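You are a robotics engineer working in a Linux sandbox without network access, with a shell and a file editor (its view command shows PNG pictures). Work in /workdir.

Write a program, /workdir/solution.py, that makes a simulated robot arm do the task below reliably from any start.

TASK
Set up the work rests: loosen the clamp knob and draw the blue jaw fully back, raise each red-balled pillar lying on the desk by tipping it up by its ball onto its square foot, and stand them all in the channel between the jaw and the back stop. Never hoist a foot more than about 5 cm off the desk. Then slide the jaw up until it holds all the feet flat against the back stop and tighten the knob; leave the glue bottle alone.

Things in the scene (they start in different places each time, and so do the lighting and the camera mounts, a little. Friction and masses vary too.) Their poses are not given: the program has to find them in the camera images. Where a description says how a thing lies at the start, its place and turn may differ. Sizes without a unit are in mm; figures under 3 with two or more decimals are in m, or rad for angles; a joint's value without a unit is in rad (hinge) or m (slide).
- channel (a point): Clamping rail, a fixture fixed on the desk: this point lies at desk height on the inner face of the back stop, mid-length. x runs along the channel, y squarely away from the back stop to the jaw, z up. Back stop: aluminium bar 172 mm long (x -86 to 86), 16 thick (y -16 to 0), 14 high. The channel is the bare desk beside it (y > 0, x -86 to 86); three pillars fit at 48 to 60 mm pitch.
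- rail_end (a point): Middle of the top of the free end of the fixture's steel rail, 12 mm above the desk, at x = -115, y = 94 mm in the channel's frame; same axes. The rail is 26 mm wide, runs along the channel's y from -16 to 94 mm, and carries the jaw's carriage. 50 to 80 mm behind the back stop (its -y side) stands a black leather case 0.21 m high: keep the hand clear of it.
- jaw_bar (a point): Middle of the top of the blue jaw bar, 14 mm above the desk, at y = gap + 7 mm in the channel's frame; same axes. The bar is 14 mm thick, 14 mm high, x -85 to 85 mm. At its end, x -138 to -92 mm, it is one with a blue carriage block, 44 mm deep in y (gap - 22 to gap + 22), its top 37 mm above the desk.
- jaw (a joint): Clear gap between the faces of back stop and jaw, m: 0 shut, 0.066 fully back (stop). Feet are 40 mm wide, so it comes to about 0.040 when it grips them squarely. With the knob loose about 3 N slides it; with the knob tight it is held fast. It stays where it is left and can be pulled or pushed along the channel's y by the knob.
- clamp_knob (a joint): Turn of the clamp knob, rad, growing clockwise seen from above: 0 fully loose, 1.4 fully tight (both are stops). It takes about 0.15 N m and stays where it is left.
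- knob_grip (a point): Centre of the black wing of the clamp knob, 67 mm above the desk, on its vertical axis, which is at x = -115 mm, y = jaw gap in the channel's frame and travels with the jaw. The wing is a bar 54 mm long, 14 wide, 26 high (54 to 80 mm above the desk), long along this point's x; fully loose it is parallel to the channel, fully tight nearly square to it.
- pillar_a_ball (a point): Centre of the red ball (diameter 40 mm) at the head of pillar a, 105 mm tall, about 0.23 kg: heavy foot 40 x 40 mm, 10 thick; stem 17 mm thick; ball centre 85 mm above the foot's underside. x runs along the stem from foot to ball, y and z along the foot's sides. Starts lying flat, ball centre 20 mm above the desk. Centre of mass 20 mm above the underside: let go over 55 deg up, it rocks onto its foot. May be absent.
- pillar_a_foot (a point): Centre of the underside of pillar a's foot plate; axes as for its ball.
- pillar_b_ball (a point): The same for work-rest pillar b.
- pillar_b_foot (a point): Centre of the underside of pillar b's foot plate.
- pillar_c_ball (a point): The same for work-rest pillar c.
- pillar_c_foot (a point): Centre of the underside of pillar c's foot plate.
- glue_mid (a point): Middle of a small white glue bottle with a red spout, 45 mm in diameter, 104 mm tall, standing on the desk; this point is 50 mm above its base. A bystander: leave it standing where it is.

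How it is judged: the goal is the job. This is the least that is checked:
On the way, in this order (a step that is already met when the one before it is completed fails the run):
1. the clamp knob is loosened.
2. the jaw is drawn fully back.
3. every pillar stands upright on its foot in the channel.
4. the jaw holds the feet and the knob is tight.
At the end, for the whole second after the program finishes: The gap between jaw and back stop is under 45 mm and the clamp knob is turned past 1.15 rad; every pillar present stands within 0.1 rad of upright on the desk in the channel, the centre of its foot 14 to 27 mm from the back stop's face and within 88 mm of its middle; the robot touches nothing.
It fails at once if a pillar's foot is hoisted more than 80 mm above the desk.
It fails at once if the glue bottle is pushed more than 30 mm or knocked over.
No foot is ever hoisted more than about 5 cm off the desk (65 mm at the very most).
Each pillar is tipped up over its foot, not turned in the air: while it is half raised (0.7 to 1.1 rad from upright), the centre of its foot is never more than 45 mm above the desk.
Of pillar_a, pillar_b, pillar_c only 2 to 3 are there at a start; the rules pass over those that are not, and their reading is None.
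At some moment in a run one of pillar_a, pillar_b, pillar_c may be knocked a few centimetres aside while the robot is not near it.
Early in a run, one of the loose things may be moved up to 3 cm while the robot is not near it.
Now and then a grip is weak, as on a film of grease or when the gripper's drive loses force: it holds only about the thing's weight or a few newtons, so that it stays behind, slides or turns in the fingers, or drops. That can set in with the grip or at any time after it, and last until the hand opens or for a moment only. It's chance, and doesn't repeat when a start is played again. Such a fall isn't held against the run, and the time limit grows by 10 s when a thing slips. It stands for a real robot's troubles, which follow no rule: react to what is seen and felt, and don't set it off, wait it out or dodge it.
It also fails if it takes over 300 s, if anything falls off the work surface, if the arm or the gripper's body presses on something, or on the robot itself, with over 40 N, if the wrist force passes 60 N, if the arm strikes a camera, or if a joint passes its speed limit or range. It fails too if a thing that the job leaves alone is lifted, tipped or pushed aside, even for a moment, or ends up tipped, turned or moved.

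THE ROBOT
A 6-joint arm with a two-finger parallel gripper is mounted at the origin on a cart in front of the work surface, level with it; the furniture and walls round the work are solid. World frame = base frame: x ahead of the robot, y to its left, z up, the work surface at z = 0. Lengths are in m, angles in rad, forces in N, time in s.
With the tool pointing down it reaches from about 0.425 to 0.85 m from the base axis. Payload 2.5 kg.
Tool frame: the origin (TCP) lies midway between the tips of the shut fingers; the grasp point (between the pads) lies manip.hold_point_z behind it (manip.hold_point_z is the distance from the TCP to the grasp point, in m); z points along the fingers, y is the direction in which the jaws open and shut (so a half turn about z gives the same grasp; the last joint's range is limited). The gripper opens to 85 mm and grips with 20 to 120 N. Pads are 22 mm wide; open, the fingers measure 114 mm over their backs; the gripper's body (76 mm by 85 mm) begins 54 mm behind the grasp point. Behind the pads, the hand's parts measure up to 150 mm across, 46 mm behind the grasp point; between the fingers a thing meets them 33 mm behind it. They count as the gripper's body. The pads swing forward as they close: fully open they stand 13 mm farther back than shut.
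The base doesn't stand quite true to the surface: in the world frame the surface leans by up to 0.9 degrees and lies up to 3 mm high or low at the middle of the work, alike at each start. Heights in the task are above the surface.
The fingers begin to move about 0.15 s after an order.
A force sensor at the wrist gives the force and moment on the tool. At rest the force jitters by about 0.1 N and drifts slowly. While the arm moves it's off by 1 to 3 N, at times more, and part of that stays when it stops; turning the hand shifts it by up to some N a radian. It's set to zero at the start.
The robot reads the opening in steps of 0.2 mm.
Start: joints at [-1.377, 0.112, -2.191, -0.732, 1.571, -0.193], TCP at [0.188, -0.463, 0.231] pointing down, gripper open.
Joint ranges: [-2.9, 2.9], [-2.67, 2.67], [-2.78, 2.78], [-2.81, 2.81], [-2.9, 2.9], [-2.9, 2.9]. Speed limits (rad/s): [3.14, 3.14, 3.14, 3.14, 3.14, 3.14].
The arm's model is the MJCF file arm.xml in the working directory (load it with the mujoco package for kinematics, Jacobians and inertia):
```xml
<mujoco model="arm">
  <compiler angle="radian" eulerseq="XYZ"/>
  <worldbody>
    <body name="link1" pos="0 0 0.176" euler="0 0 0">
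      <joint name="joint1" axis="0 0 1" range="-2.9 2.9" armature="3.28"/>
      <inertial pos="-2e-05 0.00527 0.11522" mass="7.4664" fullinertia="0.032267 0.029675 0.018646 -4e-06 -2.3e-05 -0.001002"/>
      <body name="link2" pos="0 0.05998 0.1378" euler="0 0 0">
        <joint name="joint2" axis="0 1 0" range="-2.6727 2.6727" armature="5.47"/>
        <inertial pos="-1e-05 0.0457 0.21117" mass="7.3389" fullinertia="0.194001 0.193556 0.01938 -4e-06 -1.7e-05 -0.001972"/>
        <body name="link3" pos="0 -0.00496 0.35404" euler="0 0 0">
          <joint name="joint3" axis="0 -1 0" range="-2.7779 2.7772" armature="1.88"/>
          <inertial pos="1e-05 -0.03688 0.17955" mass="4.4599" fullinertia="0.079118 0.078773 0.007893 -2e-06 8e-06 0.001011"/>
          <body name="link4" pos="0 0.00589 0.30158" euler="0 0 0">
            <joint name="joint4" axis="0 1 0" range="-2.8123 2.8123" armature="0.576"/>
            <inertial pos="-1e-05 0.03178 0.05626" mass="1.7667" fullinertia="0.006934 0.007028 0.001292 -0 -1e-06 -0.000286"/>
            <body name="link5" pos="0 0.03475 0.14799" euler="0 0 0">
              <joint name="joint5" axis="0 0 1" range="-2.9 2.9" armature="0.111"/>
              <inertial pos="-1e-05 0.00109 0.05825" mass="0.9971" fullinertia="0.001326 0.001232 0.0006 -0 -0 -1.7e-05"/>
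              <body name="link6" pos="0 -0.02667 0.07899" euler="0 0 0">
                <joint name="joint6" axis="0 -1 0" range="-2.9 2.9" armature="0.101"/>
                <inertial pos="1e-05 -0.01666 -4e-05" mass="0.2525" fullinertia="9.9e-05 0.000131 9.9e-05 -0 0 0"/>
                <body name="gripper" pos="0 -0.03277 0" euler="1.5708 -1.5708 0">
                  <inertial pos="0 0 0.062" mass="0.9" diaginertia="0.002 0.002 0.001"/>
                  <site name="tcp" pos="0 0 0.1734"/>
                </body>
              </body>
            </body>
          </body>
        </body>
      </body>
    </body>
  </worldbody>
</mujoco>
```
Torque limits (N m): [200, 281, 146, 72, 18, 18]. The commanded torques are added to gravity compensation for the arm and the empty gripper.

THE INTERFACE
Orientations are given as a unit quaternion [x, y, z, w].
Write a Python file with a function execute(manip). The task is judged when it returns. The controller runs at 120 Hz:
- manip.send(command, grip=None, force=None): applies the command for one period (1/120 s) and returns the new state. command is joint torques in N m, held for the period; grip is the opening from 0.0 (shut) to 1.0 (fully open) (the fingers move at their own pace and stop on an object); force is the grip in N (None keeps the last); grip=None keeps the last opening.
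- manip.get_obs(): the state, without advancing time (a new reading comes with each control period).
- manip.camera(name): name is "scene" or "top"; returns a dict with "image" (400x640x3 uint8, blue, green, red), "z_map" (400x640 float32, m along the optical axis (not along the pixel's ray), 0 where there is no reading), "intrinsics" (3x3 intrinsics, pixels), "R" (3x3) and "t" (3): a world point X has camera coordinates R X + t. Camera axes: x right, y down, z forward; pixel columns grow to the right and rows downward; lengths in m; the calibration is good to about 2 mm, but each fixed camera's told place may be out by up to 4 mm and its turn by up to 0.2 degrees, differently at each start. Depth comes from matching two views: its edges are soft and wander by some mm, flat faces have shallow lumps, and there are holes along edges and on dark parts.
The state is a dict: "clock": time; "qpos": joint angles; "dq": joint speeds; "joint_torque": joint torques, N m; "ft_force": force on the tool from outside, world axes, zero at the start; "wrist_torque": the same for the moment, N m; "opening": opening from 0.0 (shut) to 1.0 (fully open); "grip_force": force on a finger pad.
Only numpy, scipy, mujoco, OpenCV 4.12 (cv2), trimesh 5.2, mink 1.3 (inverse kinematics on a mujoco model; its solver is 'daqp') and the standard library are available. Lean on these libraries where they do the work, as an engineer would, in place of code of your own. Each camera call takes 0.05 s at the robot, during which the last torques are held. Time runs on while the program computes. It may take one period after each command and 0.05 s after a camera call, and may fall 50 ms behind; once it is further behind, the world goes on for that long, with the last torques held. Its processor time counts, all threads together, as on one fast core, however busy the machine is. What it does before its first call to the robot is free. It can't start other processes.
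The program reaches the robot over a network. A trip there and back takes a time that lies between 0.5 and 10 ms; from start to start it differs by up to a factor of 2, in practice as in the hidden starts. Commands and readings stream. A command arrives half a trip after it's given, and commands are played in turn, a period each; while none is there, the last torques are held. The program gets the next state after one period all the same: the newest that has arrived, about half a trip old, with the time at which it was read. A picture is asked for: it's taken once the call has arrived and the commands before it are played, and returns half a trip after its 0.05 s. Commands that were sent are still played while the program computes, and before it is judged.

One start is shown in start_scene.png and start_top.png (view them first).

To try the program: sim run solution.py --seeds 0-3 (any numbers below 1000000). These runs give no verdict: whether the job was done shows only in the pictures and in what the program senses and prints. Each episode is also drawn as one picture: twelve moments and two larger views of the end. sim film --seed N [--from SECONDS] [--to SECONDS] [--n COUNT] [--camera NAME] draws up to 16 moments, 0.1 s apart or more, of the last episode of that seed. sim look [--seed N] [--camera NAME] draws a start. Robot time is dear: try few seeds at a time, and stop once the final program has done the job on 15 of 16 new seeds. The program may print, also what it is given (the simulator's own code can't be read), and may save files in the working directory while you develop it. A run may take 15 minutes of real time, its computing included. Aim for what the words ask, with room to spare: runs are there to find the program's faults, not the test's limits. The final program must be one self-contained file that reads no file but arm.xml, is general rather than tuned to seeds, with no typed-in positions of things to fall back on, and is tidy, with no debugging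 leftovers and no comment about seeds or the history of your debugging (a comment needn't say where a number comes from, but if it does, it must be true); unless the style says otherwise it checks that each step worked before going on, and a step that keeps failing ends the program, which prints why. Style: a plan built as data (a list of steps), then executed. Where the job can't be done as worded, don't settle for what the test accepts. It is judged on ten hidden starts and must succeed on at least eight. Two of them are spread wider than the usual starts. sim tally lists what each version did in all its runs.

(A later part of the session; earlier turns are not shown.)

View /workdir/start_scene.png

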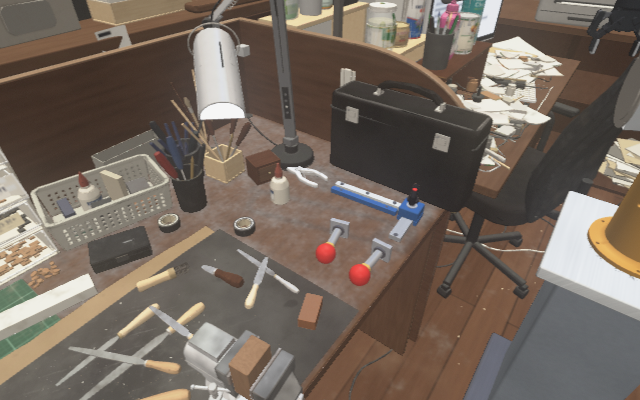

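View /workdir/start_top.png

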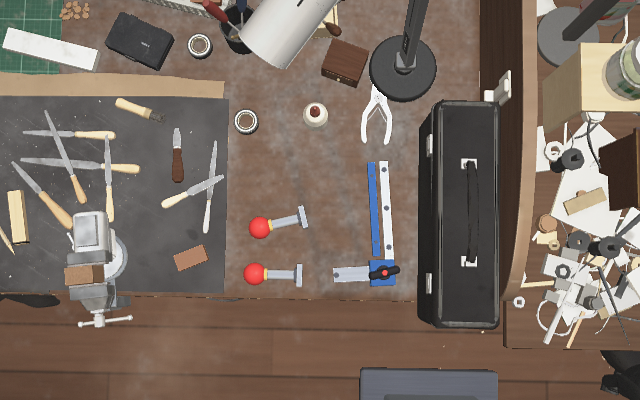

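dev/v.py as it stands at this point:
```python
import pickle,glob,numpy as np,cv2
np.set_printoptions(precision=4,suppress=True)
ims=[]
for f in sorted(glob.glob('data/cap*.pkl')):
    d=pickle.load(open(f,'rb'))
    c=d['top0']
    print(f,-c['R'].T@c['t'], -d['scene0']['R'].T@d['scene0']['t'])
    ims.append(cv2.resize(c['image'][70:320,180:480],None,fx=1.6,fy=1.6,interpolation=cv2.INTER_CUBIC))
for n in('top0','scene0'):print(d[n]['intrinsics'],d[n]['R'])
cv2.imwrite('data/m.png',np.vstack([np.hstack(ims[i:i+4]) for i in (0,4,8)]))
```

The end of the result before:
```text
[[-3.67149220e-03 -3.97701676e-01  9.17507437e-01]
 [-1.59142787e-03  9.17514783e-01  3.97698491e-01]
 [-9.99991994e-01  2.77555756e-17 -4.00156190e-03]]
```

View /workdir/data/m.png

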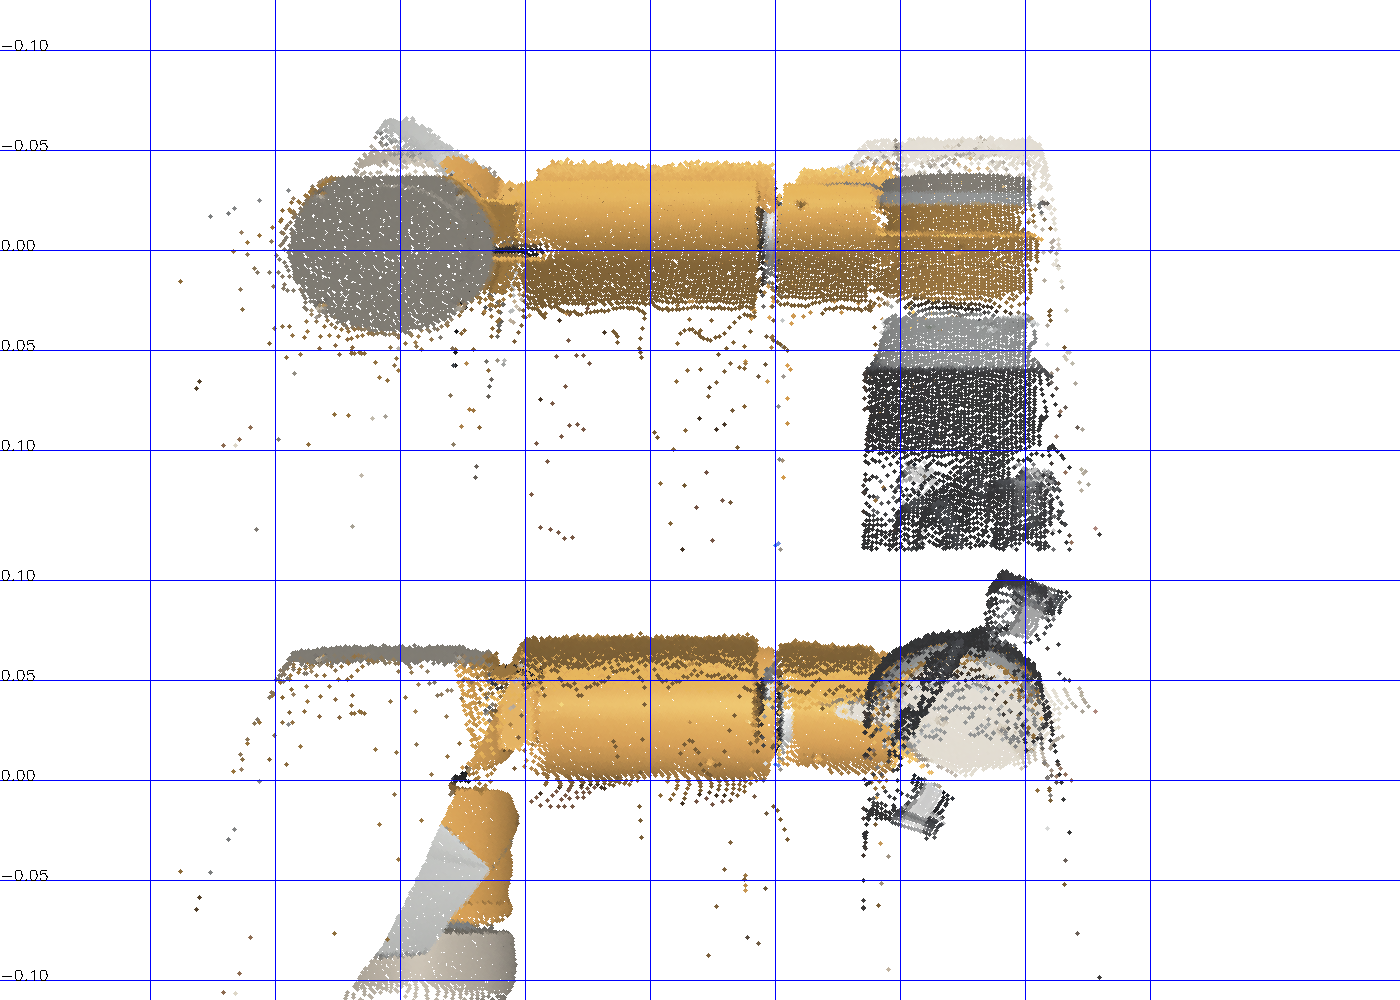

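```bash
cd /workdir; mkdir -p src; cat > src/00_head.py <<'E'
"""Set up the work rests: open the clamp, tip up each pillar, stand it in the channel, clamp the feet.

The job is a list of steps (build_plan), each with an action and a test of its result. The executor looks at
the desk, does the first step whose result is missing and looks again, so slips and knocks are put right too.
All positions are in the channel's frame: it is found by the cameras and tied to the arm by touching the knob.
"""
from collections import Counter
from dataclasses import dataclass
from functools import partial
from itertools import product
from typing import Callable

import cv2
import mink
import mujoco
import numpy as np
from scipy import ndimage, optimize, spatial
from scipy.spatial.transform import Rotation

cv2.setNumThreads(1)

# The fixture and the pillars, as the task describes them (m, rad).
BAR_HEIGHT, JAW_THICK, STOP_THICK = 0.014, 0.014, 0.016
GAP_OPEN, KNOB_TIGHT = 0.066, 1.4
KNOB_X, KNOB_TOP, WING_THICK = -0.115, 0.080, 0.014
BALL_RADIUS, BALL_HEIGHT, STEM_RADIUS = 0.020, 0.085, 0.0085
FOOT_HALF, FOOT_THICK = 0.020, 0.010

X, Y, Z = np.eye(3)


class StepFailed(Exception):
    """An attempt at a step went wrong; the message says how."""


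def unit(angle):
    return np.array([np.cos(angle), np.sin(angle), 0.0])


def wrap(angle, period):
    """The angle nearest to zero among those that differ from it by whole periods."""
    return (angle + period / 2) % period - period / 2


def grid(*axes):
    return np.stack(np.meshgrid(*axes, indexing="ij"), axis=-1).reshape(-1, len(axes))


@dataclass
class Frame:
    """A frame's axes and origin in the robot's base frame."""
    axes: np.ndarray
    origin: np.ndarray

    def to_base(self, points):
        return points @ self.axes.T + self.origin

    def from_base(self, points):
        return (points - self.origin) @ self.axes

    def moved(self, shift, yaw=0.0):
        return Frame(self.axes @ Rotation.from_euler("z", yaw).as_matrix(), self.to_base(shift))


E
cat > src/10_see.py <<'E'
# ---------------------------------------------------------------------------------------------- seeing

class View:
    """One camera picture, with its geometry expressed in a given frame."""

    def __init__(self, shot, frame):
        self.K, self.depth = shot["intrinsics"], shot["z_map"]
        self.R = shot["R"] @ frame.axes
        self.eye = frame.from_base(-shot["R"].T @ shot["t"])
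        b, g, r = cv2.split(shot["image"].astype(np.float32))
        self.light = (b + g + r) / 3
        self.tint = (b - r) / (b + r + 20)
        self.red = np.clip(((r - np.maximum(b, g)) / (r + 20) - 0.35) / 0.2, 0, 1) * (g < 0.5 * r + 0.5 * b - 20)
        self.blue = np.clip((self.tint - 0.1) / 0.2, 0, 1) * (b > g + 15)

    def project(self, points):
        pixels = (points - self.eye) @ (self.K @ self.R).T
        return pixels[..., :2] / pixels[..., 2:]

    def rays(self, pixels):
        return np.insert(np.asarray(pixels, float), 2, 1.0, axis=-1) @ np.linalg.inv(self.K).T @ self.R

    def at_height(self, pixels, height):
        rays = self.rays(pixels)
        return self.eye + rays * ((height - self.eye[2]) / rays[..., 2:])

    def cloud(self, mask=True):
        """Points measured by the (median-filtered) depth at the pixels of a mask."""
        depth = cv2.medianBlur(self.depth, 5)
        v, u = np.nonzero((depth > 0) & mask)
        return self.eye + self.rays(np.c_[u, v]) * depth[v, u, None]

    def sample(self, image, points):
        pixels = self.project(points)
        return ndimage.map_coordinates(image, [pixels[..., 1], pixels[..., 0]], order=1, output=np.float32)

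    def outline(self, points):
        """Mask of the pixels covered by the convex hull of some points."""
        mask = np.zeros(self.depth.shape, np.uint8)
        hull = cv2.convexHull(np.round(16 * self.project(points)).astype(np.int32))
        return cv2.fillConvexPoly(mask, hull, 1, shift=4) > 0

    def size(self, length, point):
        """Pixels spanned by a length that faces the camera at a point."""
        return length * self.K[0, 0] / ((point - self.eye) @ self.R[2])


def centroid(weights, centre, radius):
    """Weighted centre of the pixels within a radius, moved until it settles; also their total weight."""
    for _ in range(5):
        reach = np.arange(-int(radius) - 1, int(radius) + 2)
        pixels = np.clip(grid(reach, reach) + np.round(centre).astype(int), 0, np.array(weights.shape[::-1]) - 1)
        mass = weights[pixels[:, 1], pixels[:, 0]] * (np.linalg.norm(pixels - centre, axis=1) < radius)
        if mass.sum() > 0:
            centre = mass @ pixels / mass.sum()
    return centre, mass.sum()


def desk_frame(shot, near):
    """A frame lying in the desk's surface as this camera measures it, beside a point in the base frame."""
    points = View(shot, Frame(np.eye(3), near * [1, 1, 0])).cloud()
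    points = points[(np.hypot(points[:, 0], points[:, 1]) < 0.26) & (abs(points[:, 2]) < 0.025)][::3]
    terms = np.c_[points[:, :2], np.ones(len(points))]
    plane = np.array([0, 0, np.median(points[:, 2])])
    for band in (0.008, 0.005, 0.003, 0.003, 0.003):
        flat = abs(terms @ plane - points[:, 2]) < band
        plane = np.linalg.lstsq(terms[flat], points[flat, 2], rcond=None)[0]
    lean = Rotation.from_rotvec([plane[1], -plane[0], 0]).as_matrix()
    return Frame(lean, np.r_[near[:2], plane[2]])


def find_knob(top, near, reach):
    """The red dot on top of the knob's axis, within reach of a point."""
    around = near * [1, 1, 0] + grid([-reach, reach], [-reach, reach], [KNOB_TOP])
    spot = cv2.GaussianBlur(top.red, (0, 0), 1.5)
    lone = (spot - 2 * cv2.GaussianBlur(top.red, (0, 0), 5)) * top.outline(around)
    if lone.max() < 0.2:
        raise StepFailed("the clamp knob is not to be seen")
    pixel = np.array(np.unravel_index(lone.argmax(), lone.shape)[::-1], float)
    return top.at_height(centroid(top.red, pixel, 5)[0], KNOB_TOP)


def band_centre(top, image, width, candidates):
    """The y at which a bar of this width, running along the channel, stands out most in an image."""
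    offsets = np.array([-1, -1, 1, 1]) * width / 2 + np.array([-1, 1, -1, 1]) * 0.0012
    points = grid(np.arange(-0.06, 0.08, 0.002), candidates, [BAR_HEIGHT]).reshape(-1, len(candidates), 1, 3)
    contrast = top.sample(image, points + offsets[:, None] * Y).mean(axis=0) @ [-1, 1, 1, -1]
    middle = top.sample(image, points[:, :, 0]).mean(axis=0)
    return candidates[np.argmax(contrast + 0.5 * middle)]


def find_channel(shot):
    """The channel's frame as the top camera sees it."""
    top = View(shot, Frame(np.eye(3), np.zeros(3)))
    blue = top.cloud(top.blue > 0.9)
    blue = blue[(blue[:, 2] > -0.01) & (blue[:, 2] < 0.06)]
    if len(blue) < 200:
        raise StepFailed("the blue jaw is not to be seen")
    frame = desk_frame(shot, np.median(blue, axis=0) + 0.1 * Y)
    top, blue = View(shot, frame), frame.from_base(blue)
    blue = blue[np.linalg.norm(blue - np.median(blue, axis=0), axis=1) < 0.2]
    knob = find_knob(top, np.median(blue[blue[:, 2] > 0.027], axis=0), 0.04)

    v, u = np.nonzero(top.blue > 0)
    bar = top.at_height(np.c_[u, v], BAR_HEIGHT)
    on_bar = abs(np.linalg.norm((bar - knob)[:, :2], axis=1) - 0.12) < 0.07
    bearing = np.median((bar - knob)[on_bar], axis=0)
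    on_bar &= abs((bar - knob) @ np.cross(Z, bearing)) < 0.02 * np.linalg.norm(bearing[:2])
    along = np.linalg.eigh(np.cov(bar[on_bar, :2].T, aweights=top.blue[v, u][on_bar]))[1][:, 1]
    along *= np.sign(along @ bearing[:2])
    frame = frame.moved(knob * [1, 1, 0], np.arctan2(along[1], along[0])).moved(-KNOB_X * X)

    top = View(shot, frame)
    stop = band_centre(top, top.light, STOP_THICK, np.arange(-0.08, -0.005, 0.0002))
    return frame.moved((stop + STOP_THICK / 2) * Y)


def read_clamp(top):
    """The jaw's gap and the knob's turn."""
    knob = find_knob(top, np.array([KNOB_X, GAP_OPEN / 2, 0]), 0.04)
    wing = grid(np.r_[-0.024:-0.009:0.002, 0.010:0.025:0.002], np.arange(-0.006, 0.007, 0.002), [-0.003])
    turns = np.arange(-0.3, KNOB_TIGHT + 0.3, 0.01)
    points = knob + np.einsum("tij,pj->tpi", Rotation.from_euler("z", -turns[:, None]).as_matrix(), wing)
    brightness = top.sample(np.minimum(top.light, 90) + 90 * top.blue, points).mean(axis=1)
    return knob[1], turns[np.argmin(ndimage.gaussian_filter1d(brightness, 5))]


def find_balls(top, scene):
    """Centres of the red balls: the top view gives a ray through each, the scene view the height along it."""
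    area = top.outline(grid([-0.22, 0.22], [-0.06, 0.40], [0, BALL_HEIGHT]))
    inside = cv2.distanceTransform(np.uint8((top.red > 0.5) & area), cv2.DIST_L2, cv2.DIST_MASK_PRECISE)
    balls = []
    while inside.max() > 0.75 * top.size(BALL_RADIUS, np.zeros(3)):
        v, u = np.unravel_index(inside.argmax(), inside.shape)
        cap = np.zeros(inside.shape, np.uint8)
        rough = np.median(top.cloud(cv2.circle(cap, (int(u), int(v)), 4, 1, -1) > 0), axis=0) - 0.016 * Z
        radius = top.size(BALL_RADIUS, rough)
        cv2.circle(inside, (int(u), int(v)), int(1.5 * radius), 0, -1)
        pixel = centroid(top.red, np.array([u, v], float), radius + 1.5)[0]
        ball = top.at_height(pixel, rough[2])
        radius = scene.size(BALL_RADIUS, ball)
        side, area_seen = centroid(scene.red, scene.project(ball), radius + 2)
        if 0.85 < area_seen / (np.pi * radius ** 2) < 1.25:
            rays = np.c_[top.rays(pixel), -scene.rays(side)]
            ball = top.eye + rays[:, 0] * np.linalg.lstsq(rays, scene.eye - top.eye, rcond=None)[0][0]
        balls.append(ball)
    return balls


def register_scene(shots, channel):
    """The channel's frame as the scene camera sees it, from the desk and the balls lying on it."""
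    desk = desk_frame(shots["scene"], channel.to_base(0.1 * Y))
    heading = desk.axes.T @ channel.axes[:, 0]
    frame = desk.moved(desk.from_base(channel.origin) * [1, 1, 0], np.arctan2(heading[1], heading[0]))
    top, scene = View(shots["top"], channel), View(shots["scene"], frame)
    shifts = []
    for ball in find_balls(top, scene):
        ball = top.at_height(top.project(ball), BALL_RADIUS)
        pixel = centroid(scene.red, scene.project(ball), scene.size(BALL_RADIUS, ball) + 4)[0]
        shifts.append(scene.at_height(pixel, BALL_RADIUS) - ball)
    if not shifts:
        raise StepFailed("no pillar is to be seen")
    return frame.moved(np.median(shifts, axis=0))


# Points of a pillar, from its ball's centre, with z up the stem.
FOOT_POINTS = grid(*[np.linspace(-FOOT_HALF, FOOT_HALF, 7)] * 2, np.array([0, FOOT_THICK]) - BALL_HEIGHT)
FOOT_RIM = FOOT_POINTS[abs(FOOT_POINTS[:, :2]).max(axis=1) > 0.019]
STEM_POINTS = np.array([0.9 * STEM_RADIUS * unit(a) - h * Z for a, h in grid(np.arange(6) * np.pi / 3,
                                                                            np.linspace(0.028, 0.068, 6))])
BALL_POINTS = np.array([BALL_RADIUS * (np.cos(b) * unit(a) + np.sin(b) * Z)
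                        for a, b in grid(np.arange(16) * np.pi / 8, np.linspace(-1.4, 1.4, 9))])
PILLAR_POINTS = np.vstack([FOOT_POINTS, STEM_POINTS, BALL_POINTS])


@dataclass
class Pillar:
    ball: np.ndarray
    axes: np.ndarray

    @property
    def foot(self):
        return self.ball - BALL_HEIGHT * self.axes[:, 2]

    @property
    def lean(self):
        """Angle from upright."""
        return np.arccos(np.clip(self.axes[2, 2], -1, 1))

    @property
    def heading(self):
        """Direction of the stem, from foot to ball, seen from above."""
        return np.arctan2(self.axes[1, 2], self.axes[0, 2])

    @property
    def skew(self):
        """Turn of a standing foot from square to the channel."""
        return wrap(np.arctan2(self.axes[1, 0], self.axes[0, 0]), np.pi / 2)

    @property
    def points(self):
        return self.ball + PILLAR_POINTS @ self.axes.T


def fixture_boxes(gap):
    """Corners of the back stop, rail, jaw bar and carriage."""
    return [grid([-0.128, 0.086], [-STOP_THICK, 0], [0, BAR_HEIGHT]),
            grid([-0.128, -0.102], [-STOP_THICK, 0.094], [0, 0.012]),
            grid([-0.092, 0.085], [gap, gap + JAW_THICK], [0, BAR_HEIGHT]),
            grid([-0.138, -0.092], [gap - 0.022, gap + 0.022], [0, 0.037])]


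def metal_evidence(view, gap):
    """Per pixel: towards +1 on bare metal, -1 on the brown desk, 0 where fixture or balls could hide a pillar."""
    desk = view.outline(grid([-0.12, 0.15], [0.1, 0.25], [0]))
    tint, light = np.median(view.tint[desk]), np.median(view.light[desk])
    evidence = np.clip((view.tint - tint - 0.105) / 0.05, -1, 1)
    evidence = np.maximum(evidence, np.clip((view.light / light - 1.45) / 0.2, -1, 1))
    unknown = np.any([view.outline(box) for box in fixture_boxes(gap)] + [view.red > 0.3], axis=0)
    return cv2.GaussianBlur(np.where(unknown, 0, evidence).astype(np.float32), (0, 0), 0.7)


def fit_pillar(ball, evidence):
    """Turn a pillar about its ball until its stem and foot cover the metal seen by both cameras."""
    model = np.vstack([FOOT_RIM, STEM_POINTS])

    def score(turns):
        points = ball + np.einsum("tij,pj->tpi", turns.as_matrix(), model)
        seen = sum(view.sample(image, points).mean(axis=1) for view, image in evidence)
        lowest = points[..., 2].min(axis=1)
        return seen - 40 * np.maximum(-0.002 - lowest, 0) - 3 * np.maximum(lowest, 0)

    if ball[2] > 0.070:
        yaws = np.arange(0, np.pi / 2, 0.08)
        leans = np.vstack([[0, 0], *[0.35 * unit(a)[:2] for a in np.arange(8) * np.pi / 4]])
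        turns = Rotation.from_euler("zxy", [[yaw, *lean] for lean, yaw in product(leans, yaws)])
    else:
        lean = np.arccos(np.clip((ball[2] - FOOT_HALF) / BALL_HEIGHT, -1, 1))
        turns = Rotation.from_euler("ZY", grid(np.arange(0, 2 * np.pi, 0.05), [lean, lean + 0.16]))
    best = turns[np.argmax(score(turns))]
    for step in (0.05, 0.04, 0.025, 0.015, 0.008):
        turns = Rotation.from_rotvec(step * grid(*[[0, -1, 1]] * 3)) * best
        best = turns[np.argmax(score(turns))]
    return Pillar(ball, best.as_matrix())


@dataclass
class Scene:
    gap: float
    knob: float
    pillars: list
    cloud: np.ndarray
    side_view: View


def read_scene(shots, frames):
    top, scene = (View(shots[name], frames[name]) for name in ("top", "scene"))
    gap, knob = read_clamp(top)
    evidence = [(view, metal_evidence(view, gap)) for view in (top, scene)]
    pillars = [fit_pillar(ball, evidence) for ball in find_balls(top, scene)]
    return Scene(gap, knob, pillars, top.cloud(), scene)


E
cat > dev/p.py <<'E'
import pickle,glob,time,sys
exec(open('src/00_head.py').read()+open('src/10_see.py').read())
np.set_printoptions(precision=1,suppress=True)
def draw(sh,fr,sc,s=3):
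    out=[]
    for n in('top','scene'):
        v=View(sh[n],fr[n]);c=v.project(np.array([0,.1,.02])).astype(int);x0,y0=c[0]-105,c[1]-95
        im=cv2.resize(sh[n]['image'][y0:y0+190,x0:x0+210],None,fx=s,fy=s,interpolation=cv2.INTER_CUBIC)
        f=lambda P:((v.project(P)-[x0,y0]+.5)*s-.5).round().astype(int)
        for b in fixture_boxes(sc.gap):cv2.polylines(im,[f(b[[1,3,7,5]])],True,(0,255,0))
        k=np.array([KNOB_X,sc.gap,.08]);cv2.polylines(im,[f(np.array([k-.027*unit(-sc.knob),k+.027*unit(-sc.knob)]))],False,(0,255,255))
        for p in sc.pillars:
            for q in f(p.ball+np.vstack([FOOT_RIM,STEM_POINTS,[0,0,0]])@p.axes.T):cv2.circle(im,q.tolist(),1,(255,0,255),-1)
        out.append(im)
    return np.vstack(out)
if __name__=='__main__':
  ims=[]
  for f in sorted(glob.glob('data/cap*.pkl')):
    d=pickle.load(open(f,'rb'))
    for k in '01':
        sh={n:d[n+k] for n in('top','scene')};t=time.time()
        ch=find_channel(sh['top']);fs=register_scene(sh,ch);fr=dict(top=ch,scene=fs);t1=time.time()
        sc=read_scene(sh,fr);t2=time.time()
        c=sc.cloud;c=c[(abs(c[:,0]+.115)<.04)&(c[:,2]>.10)&(c[:,2]<.19)&(abs(c[:,1])<.2)]
        print(f[-6:-4],ch.origin*1e3,(fs.origin-ch.origin)*1e3,'yaw %.1f'%np.degrees(np.arctan2(ch.axes[1,0],ch.axes[0,0])),np.degrees(ch.axes[:2,2]),np.degrees(fs.axes[:2,2]),'gap %.1f knob %.2f case %.0f'%(sc.gap*1e3,sc.knob,np.percentile(c[:,1],90)*1e3),'t %.2f %.2f'%(t1-t,t2-t1))
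        print('      ',*['%s %.1f %.1f|'%(p.ball*1e3,np.degrees(p.heading),np.degrees(p.lean)) for p in sorted(sc.pillars,key=lambda p:p.ball[0])])
    ims.append(draw(sh,fr,sc))
  cv2.imwrite('data/m.png',np.hstack([ims[i] for i in (1,4,8)]))
E
python dev/p.py
```

View /workdir/data/m.png

```text
00 [516.2 177.7   6.4] [-6.6 -1.7 -5.4] yaw -6.9 [-0.5 -0.4] [-0.3 -0.7] gap 25.2 knob 1.41 case -68 t 0.13 0.06
       [-101.2  213.1   19.6] 113.1 91.1| [ -3.2 159.9  20.4] 103.3 92.5|
00 [516.2 177.6   5.9] [-6.4 -2.  -5.3] yaw -6.9 [-0.5 -0.5] [-0.4 -0.7] gap 25.4 knob 1.41 case -69 t 0.11 0.06
       [-101.2  213.2   19.6] 113.1 91.1| [ -3.2 160.   20.3] 103.3 92.6|
01 [529.  205.5   1.1] [ 5.1 -5.6 -3.9] yaw 5.0 [-0.5 -0.6] [-0.6 -0.8] gap 13.6 knob 1.36 case -70 t 0.09 0.06
       [-53.3 161.   20.1] 91.6 92.8| [ 15.3 168.3  19.9] 94.0 90.4|
01 [529.  205.4   1. ] [ 5.2 -5.6 -3.8] yaw 5.0 [-0.5 -0.6] [-0.6 -0.8] gap 13.6 knob 1.36 case -69 t 0.08 0.05
       [-53.3 161.1  20.1] 91.7 92.8| [ 15.4 168.3  19.9] 94.0 90.4|
02 [539.4 198.9   6.9] [ 0.3  2.  -0.9] yaw -3.5 [-0.4 -0.5] [-0.4 -0.5] gap 7.2 knob 1.34 case -85 t 0.17 0.14
       [-136.8  191.6   20.5] 110.0 93.8| [-18.4 179.1  20. ] 111.1 92.3| [ 60.3 164.7  20. ] 103.1 90.1|
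02 [539.6 198.8   6.6] [ 0.2  2.  -0.7] yaw -3.5 [-0.5 -0.6] [-0.4 -0.6] gap 7.4 knob 1.34 case -85 t 0.17 0.13
       [-136.9  191.8   20.5] 110.0 94.2| [-18.5 179.2  20. ] 111.1 92.3| [ 60.2 164.8  20.1] 103.1 90.1|
03 [535.5 179.7  -3.4] [ 0.6 -5.4  6.2] yaw -6.0 [-0.4 -0.7] [-0.4 -0.5] gap 21.0 knob 1.35 case -67 t 0.18 0.12
       [-131.6  219.9   20. ] 119.8 88.8| [-32.8 223.9  20. ] 89.9 90.7|
03 [535.5 179.6  -3.4] [ 0.5 -5.3  6.4] yaw -6.0 [-0.4 -0.7] [-0.3 -0.4] gap 21.0 knob 1.35 case -69 t 0.17 0.11
       [-131.7  219.9   20. ] 119.8 88.8| [-32.8 223.9  20. ] 89.9 90.7|
Traceback (most recent call last):
  File "/workdir/dev/p.py", line 22, in <module>
    ch=find_channel(sh['top']);fs=register_scene(sh,ch);fr=dict(top=ch,scene=fs);t1=time.time()
                                  ~~~~~~~~~~~~~~^^^^^^^
  File "<string>", line 226, in register_scene
StepFailed: no pillar is to be seen
```

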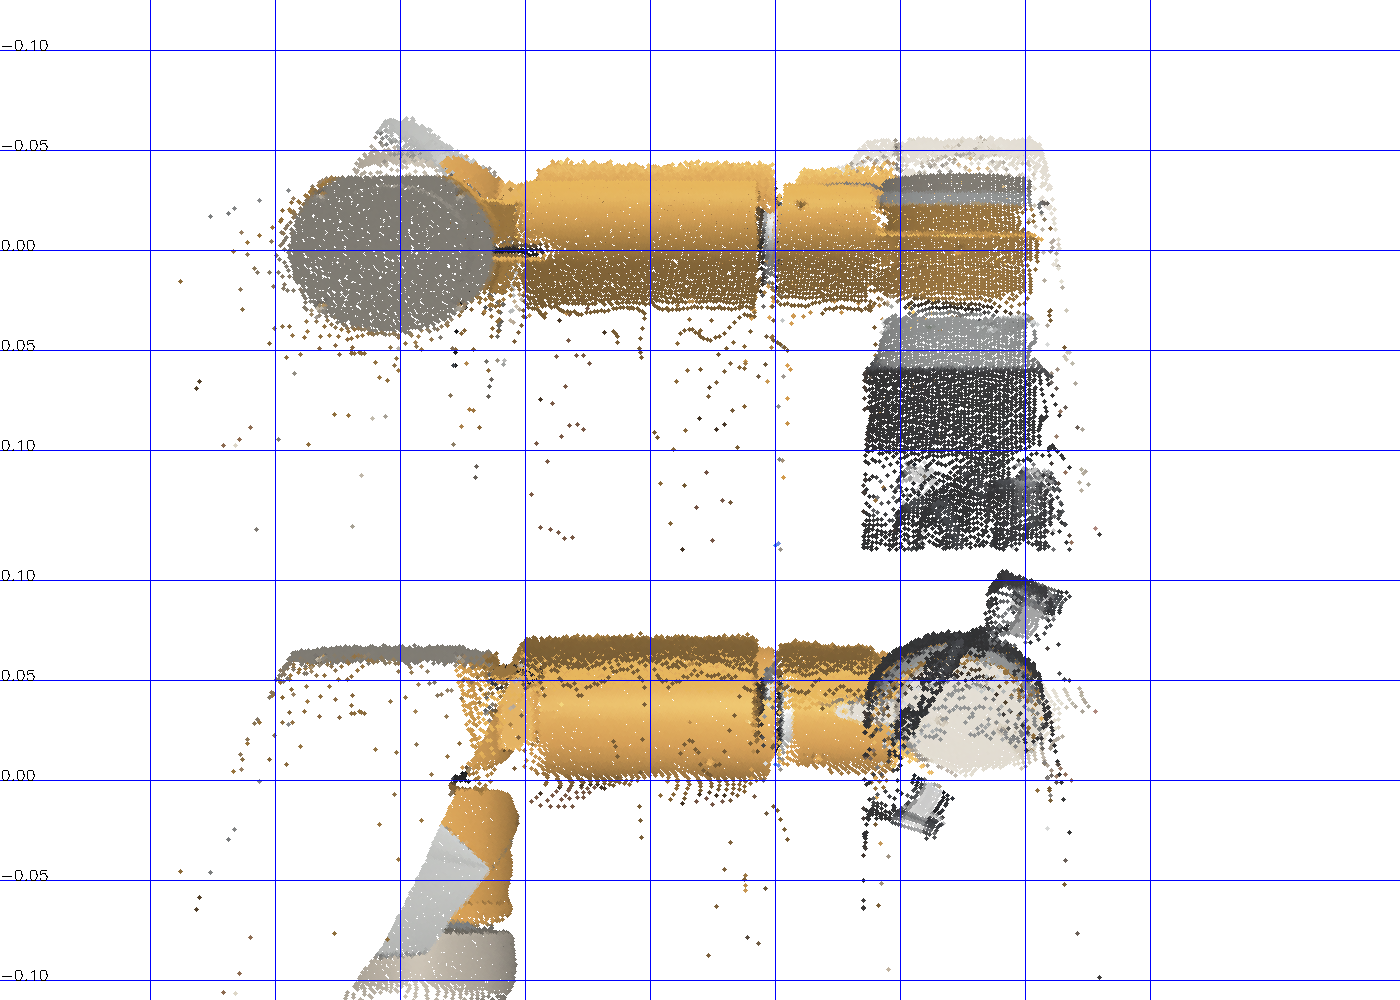

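```bash
cd /workdir; cat > dev/c.py <<'E'
import pickle,glob
exec(open('src/00_head.py').read()+open('src/10_see.py').read())
ims=[]
for f in sorted(glob.glob('data/cap*.pkl')):
    d=pickle.load(open(f,'rb'));col=[]
    for n,sl in(('top0',np.s_[80:320,200:440]),('scene0',np.s_[90:330,240:480])):
        v=View(d[n],Frame(np.eye(3),np.zeros(3)))
        col.append((np.dstack([v.blue,np.clip(v.tint*2+.4,0,1)*.5,v.red])*255).astype(np.uint8)[sl])
        im=d[n]['image'][sl]
        print(f[-6:-4],n,np.median(im[v.red[sl]>.3],axis=0),np.median(im[v.blue[sl]>.3],axis=0),np.median(im.reshape(-1,3),axis=0))
    ims.append(np.vstack(col))
cv2.imwrite('data/m.png',np.vstack([np.hstack(ims[:6]),np.hstack(ims[6:12])]))
d=pickle.load(open('data/cap04.pkl','rb'));print(find_channel(d['top0']))
E
python dev/c.py
```

View /workdir/data/m.png

```text
00 top0 [ 65.  69. 223.] [212. 136.  87.] [102. 122. 149.]
00 scene0 [ 66.  70. 211.] [147.5 100.   74.5] [70. 83. 98.]
01 top0 [ 65.   70.  227.5] [199. 129.  80.] [ 94. 116. 137.]
01 scene0 [ 58.  64. 211.] [132.  93.  66.] [ 71.  83. 101.]
02 top0 [ 71.  74. 239.] [202. 118.  74.] [ 97. 109. 129.]
02 scene0 [ 58.  62. 216.] [133.  84.  56.] [66. 79. 92.]
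03 top0 [ 68.  72. 234.] [195. 122.  75.] [ 97. 110. 131.]
03 scene0 [ 62.  66. 214.] [136.  92.  64.] [70. 81. 96.]
04 top0 [ 58.  62. 207.] [176. 107.  69.] [ 97. 113. 137.]
04 scene0 [ 56.  60. 208.] [145.  93.  63.] [ 65.  79. 101.]
05 top0 [ 62.  66. 216.] [223. 137.  87.] [103. 121. 150.]
05 scene0 [ 55.  59. 199.] [132.  87.  60.] [68. 80. 96.]
06 top0 [ 73.  77. 241.] [192. 118.  75.] [ 94. 108. 131.]
06 scene0 [ 64.  69. 221.] [131.  85.  63.] [66. 79. 92.]
07 top0 [ 70.  74. 221.] [169. 108.  78.] [ 98. 110. 131.]
07 scene0 [ 61.  65. 201.] [122.  83.  62.] [68. 81. 98.]
08 top0 [ 65.  69. 230.] [179. 107.  66.] [ 96. 110. 131.]
08 scene0 [ 59.  65. 204.] [120.  84.  60.] [62. 76. 92.]
09 top0 [ 62.   65.5 218. ] [186. 112.  70.] [ 98. 110. 132.]
09 scene0 [ 52.  55. 192.] [129.  83.  57.] [66. 80. 94.]
10 top0 [ 65.  69. 206.] [205. 129.  86.] [ 96. 114. 138.]
10 scene0 [ 62.  68. 197.] [137.  96.  72.] [67. 81. 98.]
11 top0 [ 60.  63. 204.] [198. 124.  79.] [100. 118. 142.]
11 scene0 [ 57.  61. 202.] [171. 110.  73.] [ 68.  82. 104.]
Frame(axes=array([[ 0.99474643,  0.10173247, -0.0114035 ],
       [-0.10190281,  0.99467343, -0.01551093],
       [ 0.00976479,  0.01659149,  0.99981467]]), origin=array([0.52088202, 0.23872465, 0.00114446]))
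```

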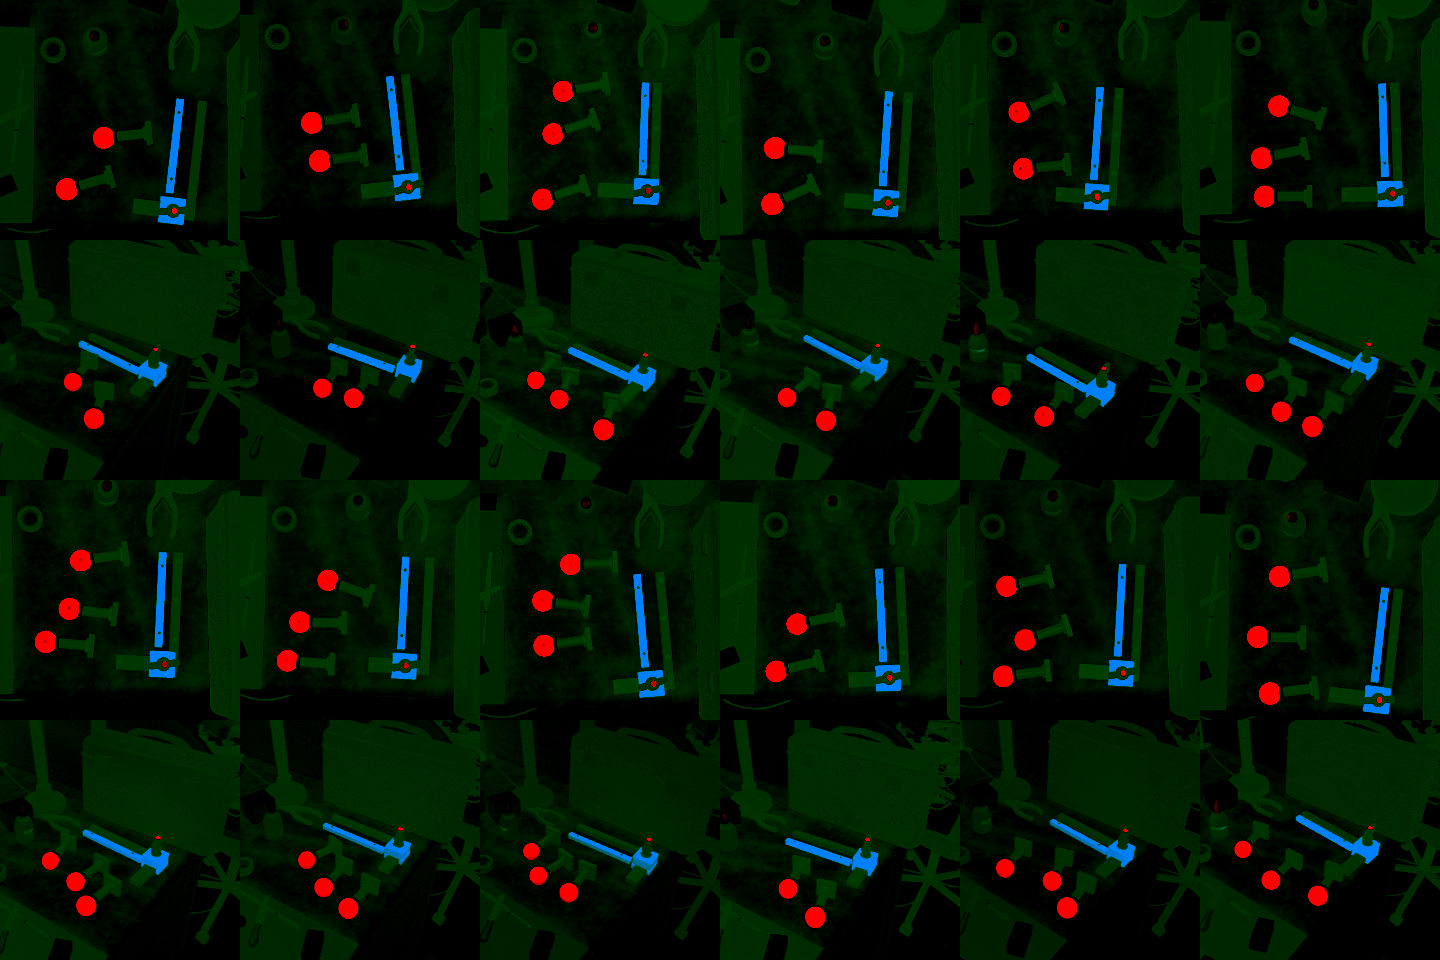

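```bash
cd /workdir; python - <<'E'
s=open('src/10_see.py').read()
s=s.replace("""        self.red = np.clip(((r - np.maximum(b, g)) / (r + 20) - 0.35) / 0.2, 0, 1) * (g < 0.5 * r + 0.5 * b - 20)
""","""        self.red = np.clip(((r - np.maximum(b, g)) / (r + 20) - 0.35) / 0.2, 0, 1) * (g - b < 0.25 * (r - b))
        edges, _ = cv2.findContours(np.uint8(self.red > 0.7), cv2.RETR_EXTERNAL, cv2.CHAIN_APPROX_SIMPLE)
        cv2.drawContours(self.red, edges, -1, 1.0, cv2.FILLED)  # glints leave holes in the balls
""")
open('src/10_see.py','w').write(s)
E
python dev/p.py
```

View /workdir/data/m.png

```text
00 [516.2 177.7   6.4] [-6.8 -1.6 -5.4] yaw -6.9 [-0.5 -0.4] [-0.3 -0.7] gap 25.2 knob 1.41 case -68 t 0.13 0.06
       [-101.1  213.1   19.7] 113.1 91.1| [ -3.1 159.9  20.3] 103.3 92.6|
00 [516.2 177.6   5.9] [-6.6 -1.9 -5.3] yaw -6.9 [-0.5 -0.5] [-0.4 -0.7] gap 25.4 knob 1.41 case -69 t 0.10 0.06
       [-101.1  213.2   19.7] 113.3 91.6| [ -3.1 160.1  20.2] 103.3 92.6|
01 [528.9 205.5   1.1] [ 5.1 -5.6 -3.9] yaw 5.0 [-0.5 -0.6] [-0.6 -0.8] gap 13.6 knob 1.36 case -70 t 0.09 0.06
       [-53.3 161.1  20.1] 91.7 92.8| [ 15.4 168.3  19.9] 94.0 90.4|
01 [528.9 205.4   1. ] [ 5.1 -5.6 -3.8] yaw 5.0 [-0.5 -0.6] [-0.6 -0.8] gap 13.6 knob 1.36 case -69 t 0.08 0.06
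       [-53.2 161.1  20.1] 91.7 92.8| [ 15.4 168.4  19.9] 94.0 90.4|
02 [539.5 198.9   6.9] [ 0.3  2.  -0.9] yaw -3.5 [-0.4 -0.5] [-0.4 -0.5] gap 7.2 knob 1.34 case -85 t 0.08 0.06
       [-136.9  191.7   20.6] 110.0 93.7| [-18.4 179.2  20. ] 111.1 92.3| [ 60.3 164.7  20.1] 103.1 90.1|
02 [539.7 198.7   6.6] [ 0.2  2.  -0.7] yaw -3.4 [-0.5 -0.6] [-0.4 -0.6] gap 7.6 knob 1.34 case -85 t 0.10 0.06
       [-136.9  192.    20.6] 109.7 94.7| [-18.4 179.3  20. ] 111.1 92.3| [ 60.2 164.8  20.1] 103.1 90.1|
03 [535.5 179.7  -3.4] [ 0.5 -5.3  6.1] yaw -6.0 [-0.4 -0.7] [-0.4 -0.5] gap 21.0 knob 1.35 case -67 t 0.11 0.07
       [-131.6  219.8   20.1] 119.8 88.7| [-32.8 223.8  19.9] 89.9 91.2|
03 [535.5 179.7  -3.4] [ 0.4 -5.2  6.4] yaw -6.0 [-0.4 -0.7] [-0.3 -0.4] gap 21.0 knob 1.35 case -69 t 0.10 0.06
       [-131.6  219.9   20. ] 119.4 88.8| [-32.8 223.9  20. ] 89.9 91.2|
04 [520.8 238.7   1.1] [-4.5  2.1 -4.5] yaw -5.8 [-0.7 -0.9] [-0.6 -0.9] gap 20.6 knob 1.38 case -128 t 0.09 0.05
       [-74.4 155.4  20.3] 99.9 91.5| [ 27.  171.7  19.7] 119.5 89.6|
04 [520.8 238.8   1.1] [-4.5  2.1 -4.1] yaw -5.9 [-0.6 -0.8] [-0.6 -0.9] gap 20.4 knob 1.38 case -128 t 0.11 0.07
       [-74.4 155.4  20.3] 99.3 93.2| [ 27.1 171.7  19.7] 119.5 89.6|
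05 [526.2 166.6   2.8] [0.1 5.6 3. ] yaw 0.4 [-0.1 -0.3] [-0.6 -0.3] gap 8.6 knob 1.35 case -51 t 0.12 0.09
       [-115.2  232.2   20.2] 88.9 93.6| [-46.7 236.8  19.9] 100.9 92.4| [ 47.2 204.7  19.8] 72.0 89.4|
05 [526.4 166.6   2.5] [-0.   5.6  3.4] yaw 0.5 [-0.3 -0.3] [-0.6 -0.3] gap 8.6 knob 1.35 case -52 t 0.12 0.08
       [-115.3  232.3   20.2] 88.9 93.6| [-46.7 236.8  19.9] 100.9 92.4| [ 47.1 204.7  19.8] 72.0 89.4|
06 [538.4 177.7  -0.7] [-0.2 -0.2  1.3] yaw -3.9 [-0.6 -0.3] [-0.5 -0.5] gap 13.4 knob 1.40 case -67 t 0.11 0.08
       [-86.6 220.1  19.8] 87.8 91.3| [-26.2 181.8  20. ] 86.4 89.0| [ 60.9 166.6  20.5] 100.8 92.8|
06 [538.4 177.6  -0.3] [-0.2 -0.1  1. ] yaw -3.9 [-0.7 -0.3] [-0.5 -0.5] gap 13.4 knob 1.40 case -68 t 0.12 0.06
       [-86.6 220.2  19.9] 87.8 91.3| [-26.3 181.8  20. ] 86.4 89.0| [ 60.9 166.6  20.4] 101.2 92.4|
07 [538.5 171.6   3.3] [ 4.7  2.1 -0.1] yaw -2.1 [-0.6 -0.4] [-0.6 -0.5] gap 29.6 knob 1.38 case -59 t 0.09 0.06
       [-117.8  239.4   19.6] 89.1 91.1| [-47.2 221.9  20. ] 92.8 90.9| [ 31.8 176.3  20.4] 73.4 88.8|
07 [538.7 171.5   3.4] [ 4.7  1.9 -0.1] yaw -2.1 [-0.8 -0.4] [-0.6 -0.5] gap 29.6 knob 1.37 case -57 t 0.08 0.06
       [-118.1  239.4   19.6] 89.1 91.1| [-47.5 221.9  20. ] 92.8 90.9| [ 31.5 176.4  20.3] 73.2 88.5|
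08 [521.9 176.8   0.7] [ 1.3 -1.1  3.4] yaw 3.0 [-0.3 -0.4] [-0.6 -0.4] gap 27.0 knob 1.35 case -53 t 0.08 0.06
       [-31.9 212.1  20. ] 94.1 90.4| [ 49.2 208.8  19.8] 77.8 89.5| [111.7 153.8  20.4] 86.4 92.4|
08 [522.  176.9   0.8] [ 1.3 -1.2  3.5] yaw 3.0 [-0.3 -0.4] [-0.6 -0.3] gap 27.0 knob 1.35 case -54 t 0.09 0.06
       [-31.9 212.1  20.1] 94.1 90.4| [ 49.2 208.7  19.8] 77.8 89.5| [111.7 153.8  20.4] 86.4 92.5|
09 [530.  205.1   3.3] [-6.3  1.4 -2.2] yaw 2.8 [-0.6 -0.5] [-0.6 -0.8] gap 23.6 knob 1.41 case -79 t 0.09 0.06
       [-95.1 223.5  19.9] 101.9 89.4| [-11.6 183.5  20.1] 99.9 89.2|
09 [529.9 205.1   3. ] [-6.4  1.5 -1.7] yaw 2.8 [-0.5 -0.6] [-0.5 -0.8] gap 23.6 knob 1.40 case -79 t 0.10 0.05
       [-95.1 223.4  19.9] 101.8 89.4| [-11.6 183.5  20.1] 99.8 89.8|
10 [526.5 176.5   7.4] [-1.   0.9 -4. ] yaw -5.1 [-0.4 -0.6] [-0.6 -0.5] gap 18.4 knob 1.33 case -66 t 0.09 0.06
       [-133.1  228.    19.8] 101.0 91.1| [-65.9 193.9  20.1] 113.2 89.7| [ 28.8 233.9  20.2] 106.8 90.5|
10 [526.5 176.6   7.3] [-0.9  0.8 -4. ] yaw -5.1 [-0.4 -0.7] [-0.6 -0.5] gap 18.4 knob 1.33 case -66 t 0.10 0.07
       [-133.1  227.9   19.8] 101.0 91.1| [-65.9 193.8  20.1] 113.2 89.7| [ 28.8 233.9  20.3] 106.3 94.8|
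11 [506.3 174.3   1.3] [1.9 1.9 1.5] yaw -6.5 [-0.1 -0.5] [-0.5 -0.5] gap 9.6 knob 1.41 case -64 t 0.10 0.08
       [-126.7  196.5   20.4] 103.8 93.3| [-31.1 231.1  20. ] 96.4 89.1| [ 81.  206.8  19.6] 106.0 89.8|
11 [506.1 174.3   1.6] [1.9 2.1 0.8] yaw -6.6 [ 0.1 -0.5] [-0.5 -0.6] gap 9.6 knob 1.41 case -65 t 0.10 0.08
       [-126.6  196.4   20.3] 103.8 93.4| [-31.1 231.1  20. ] 96.4 89.1| [ 81.1 206.8  19.7] 105.9 89.9|
```

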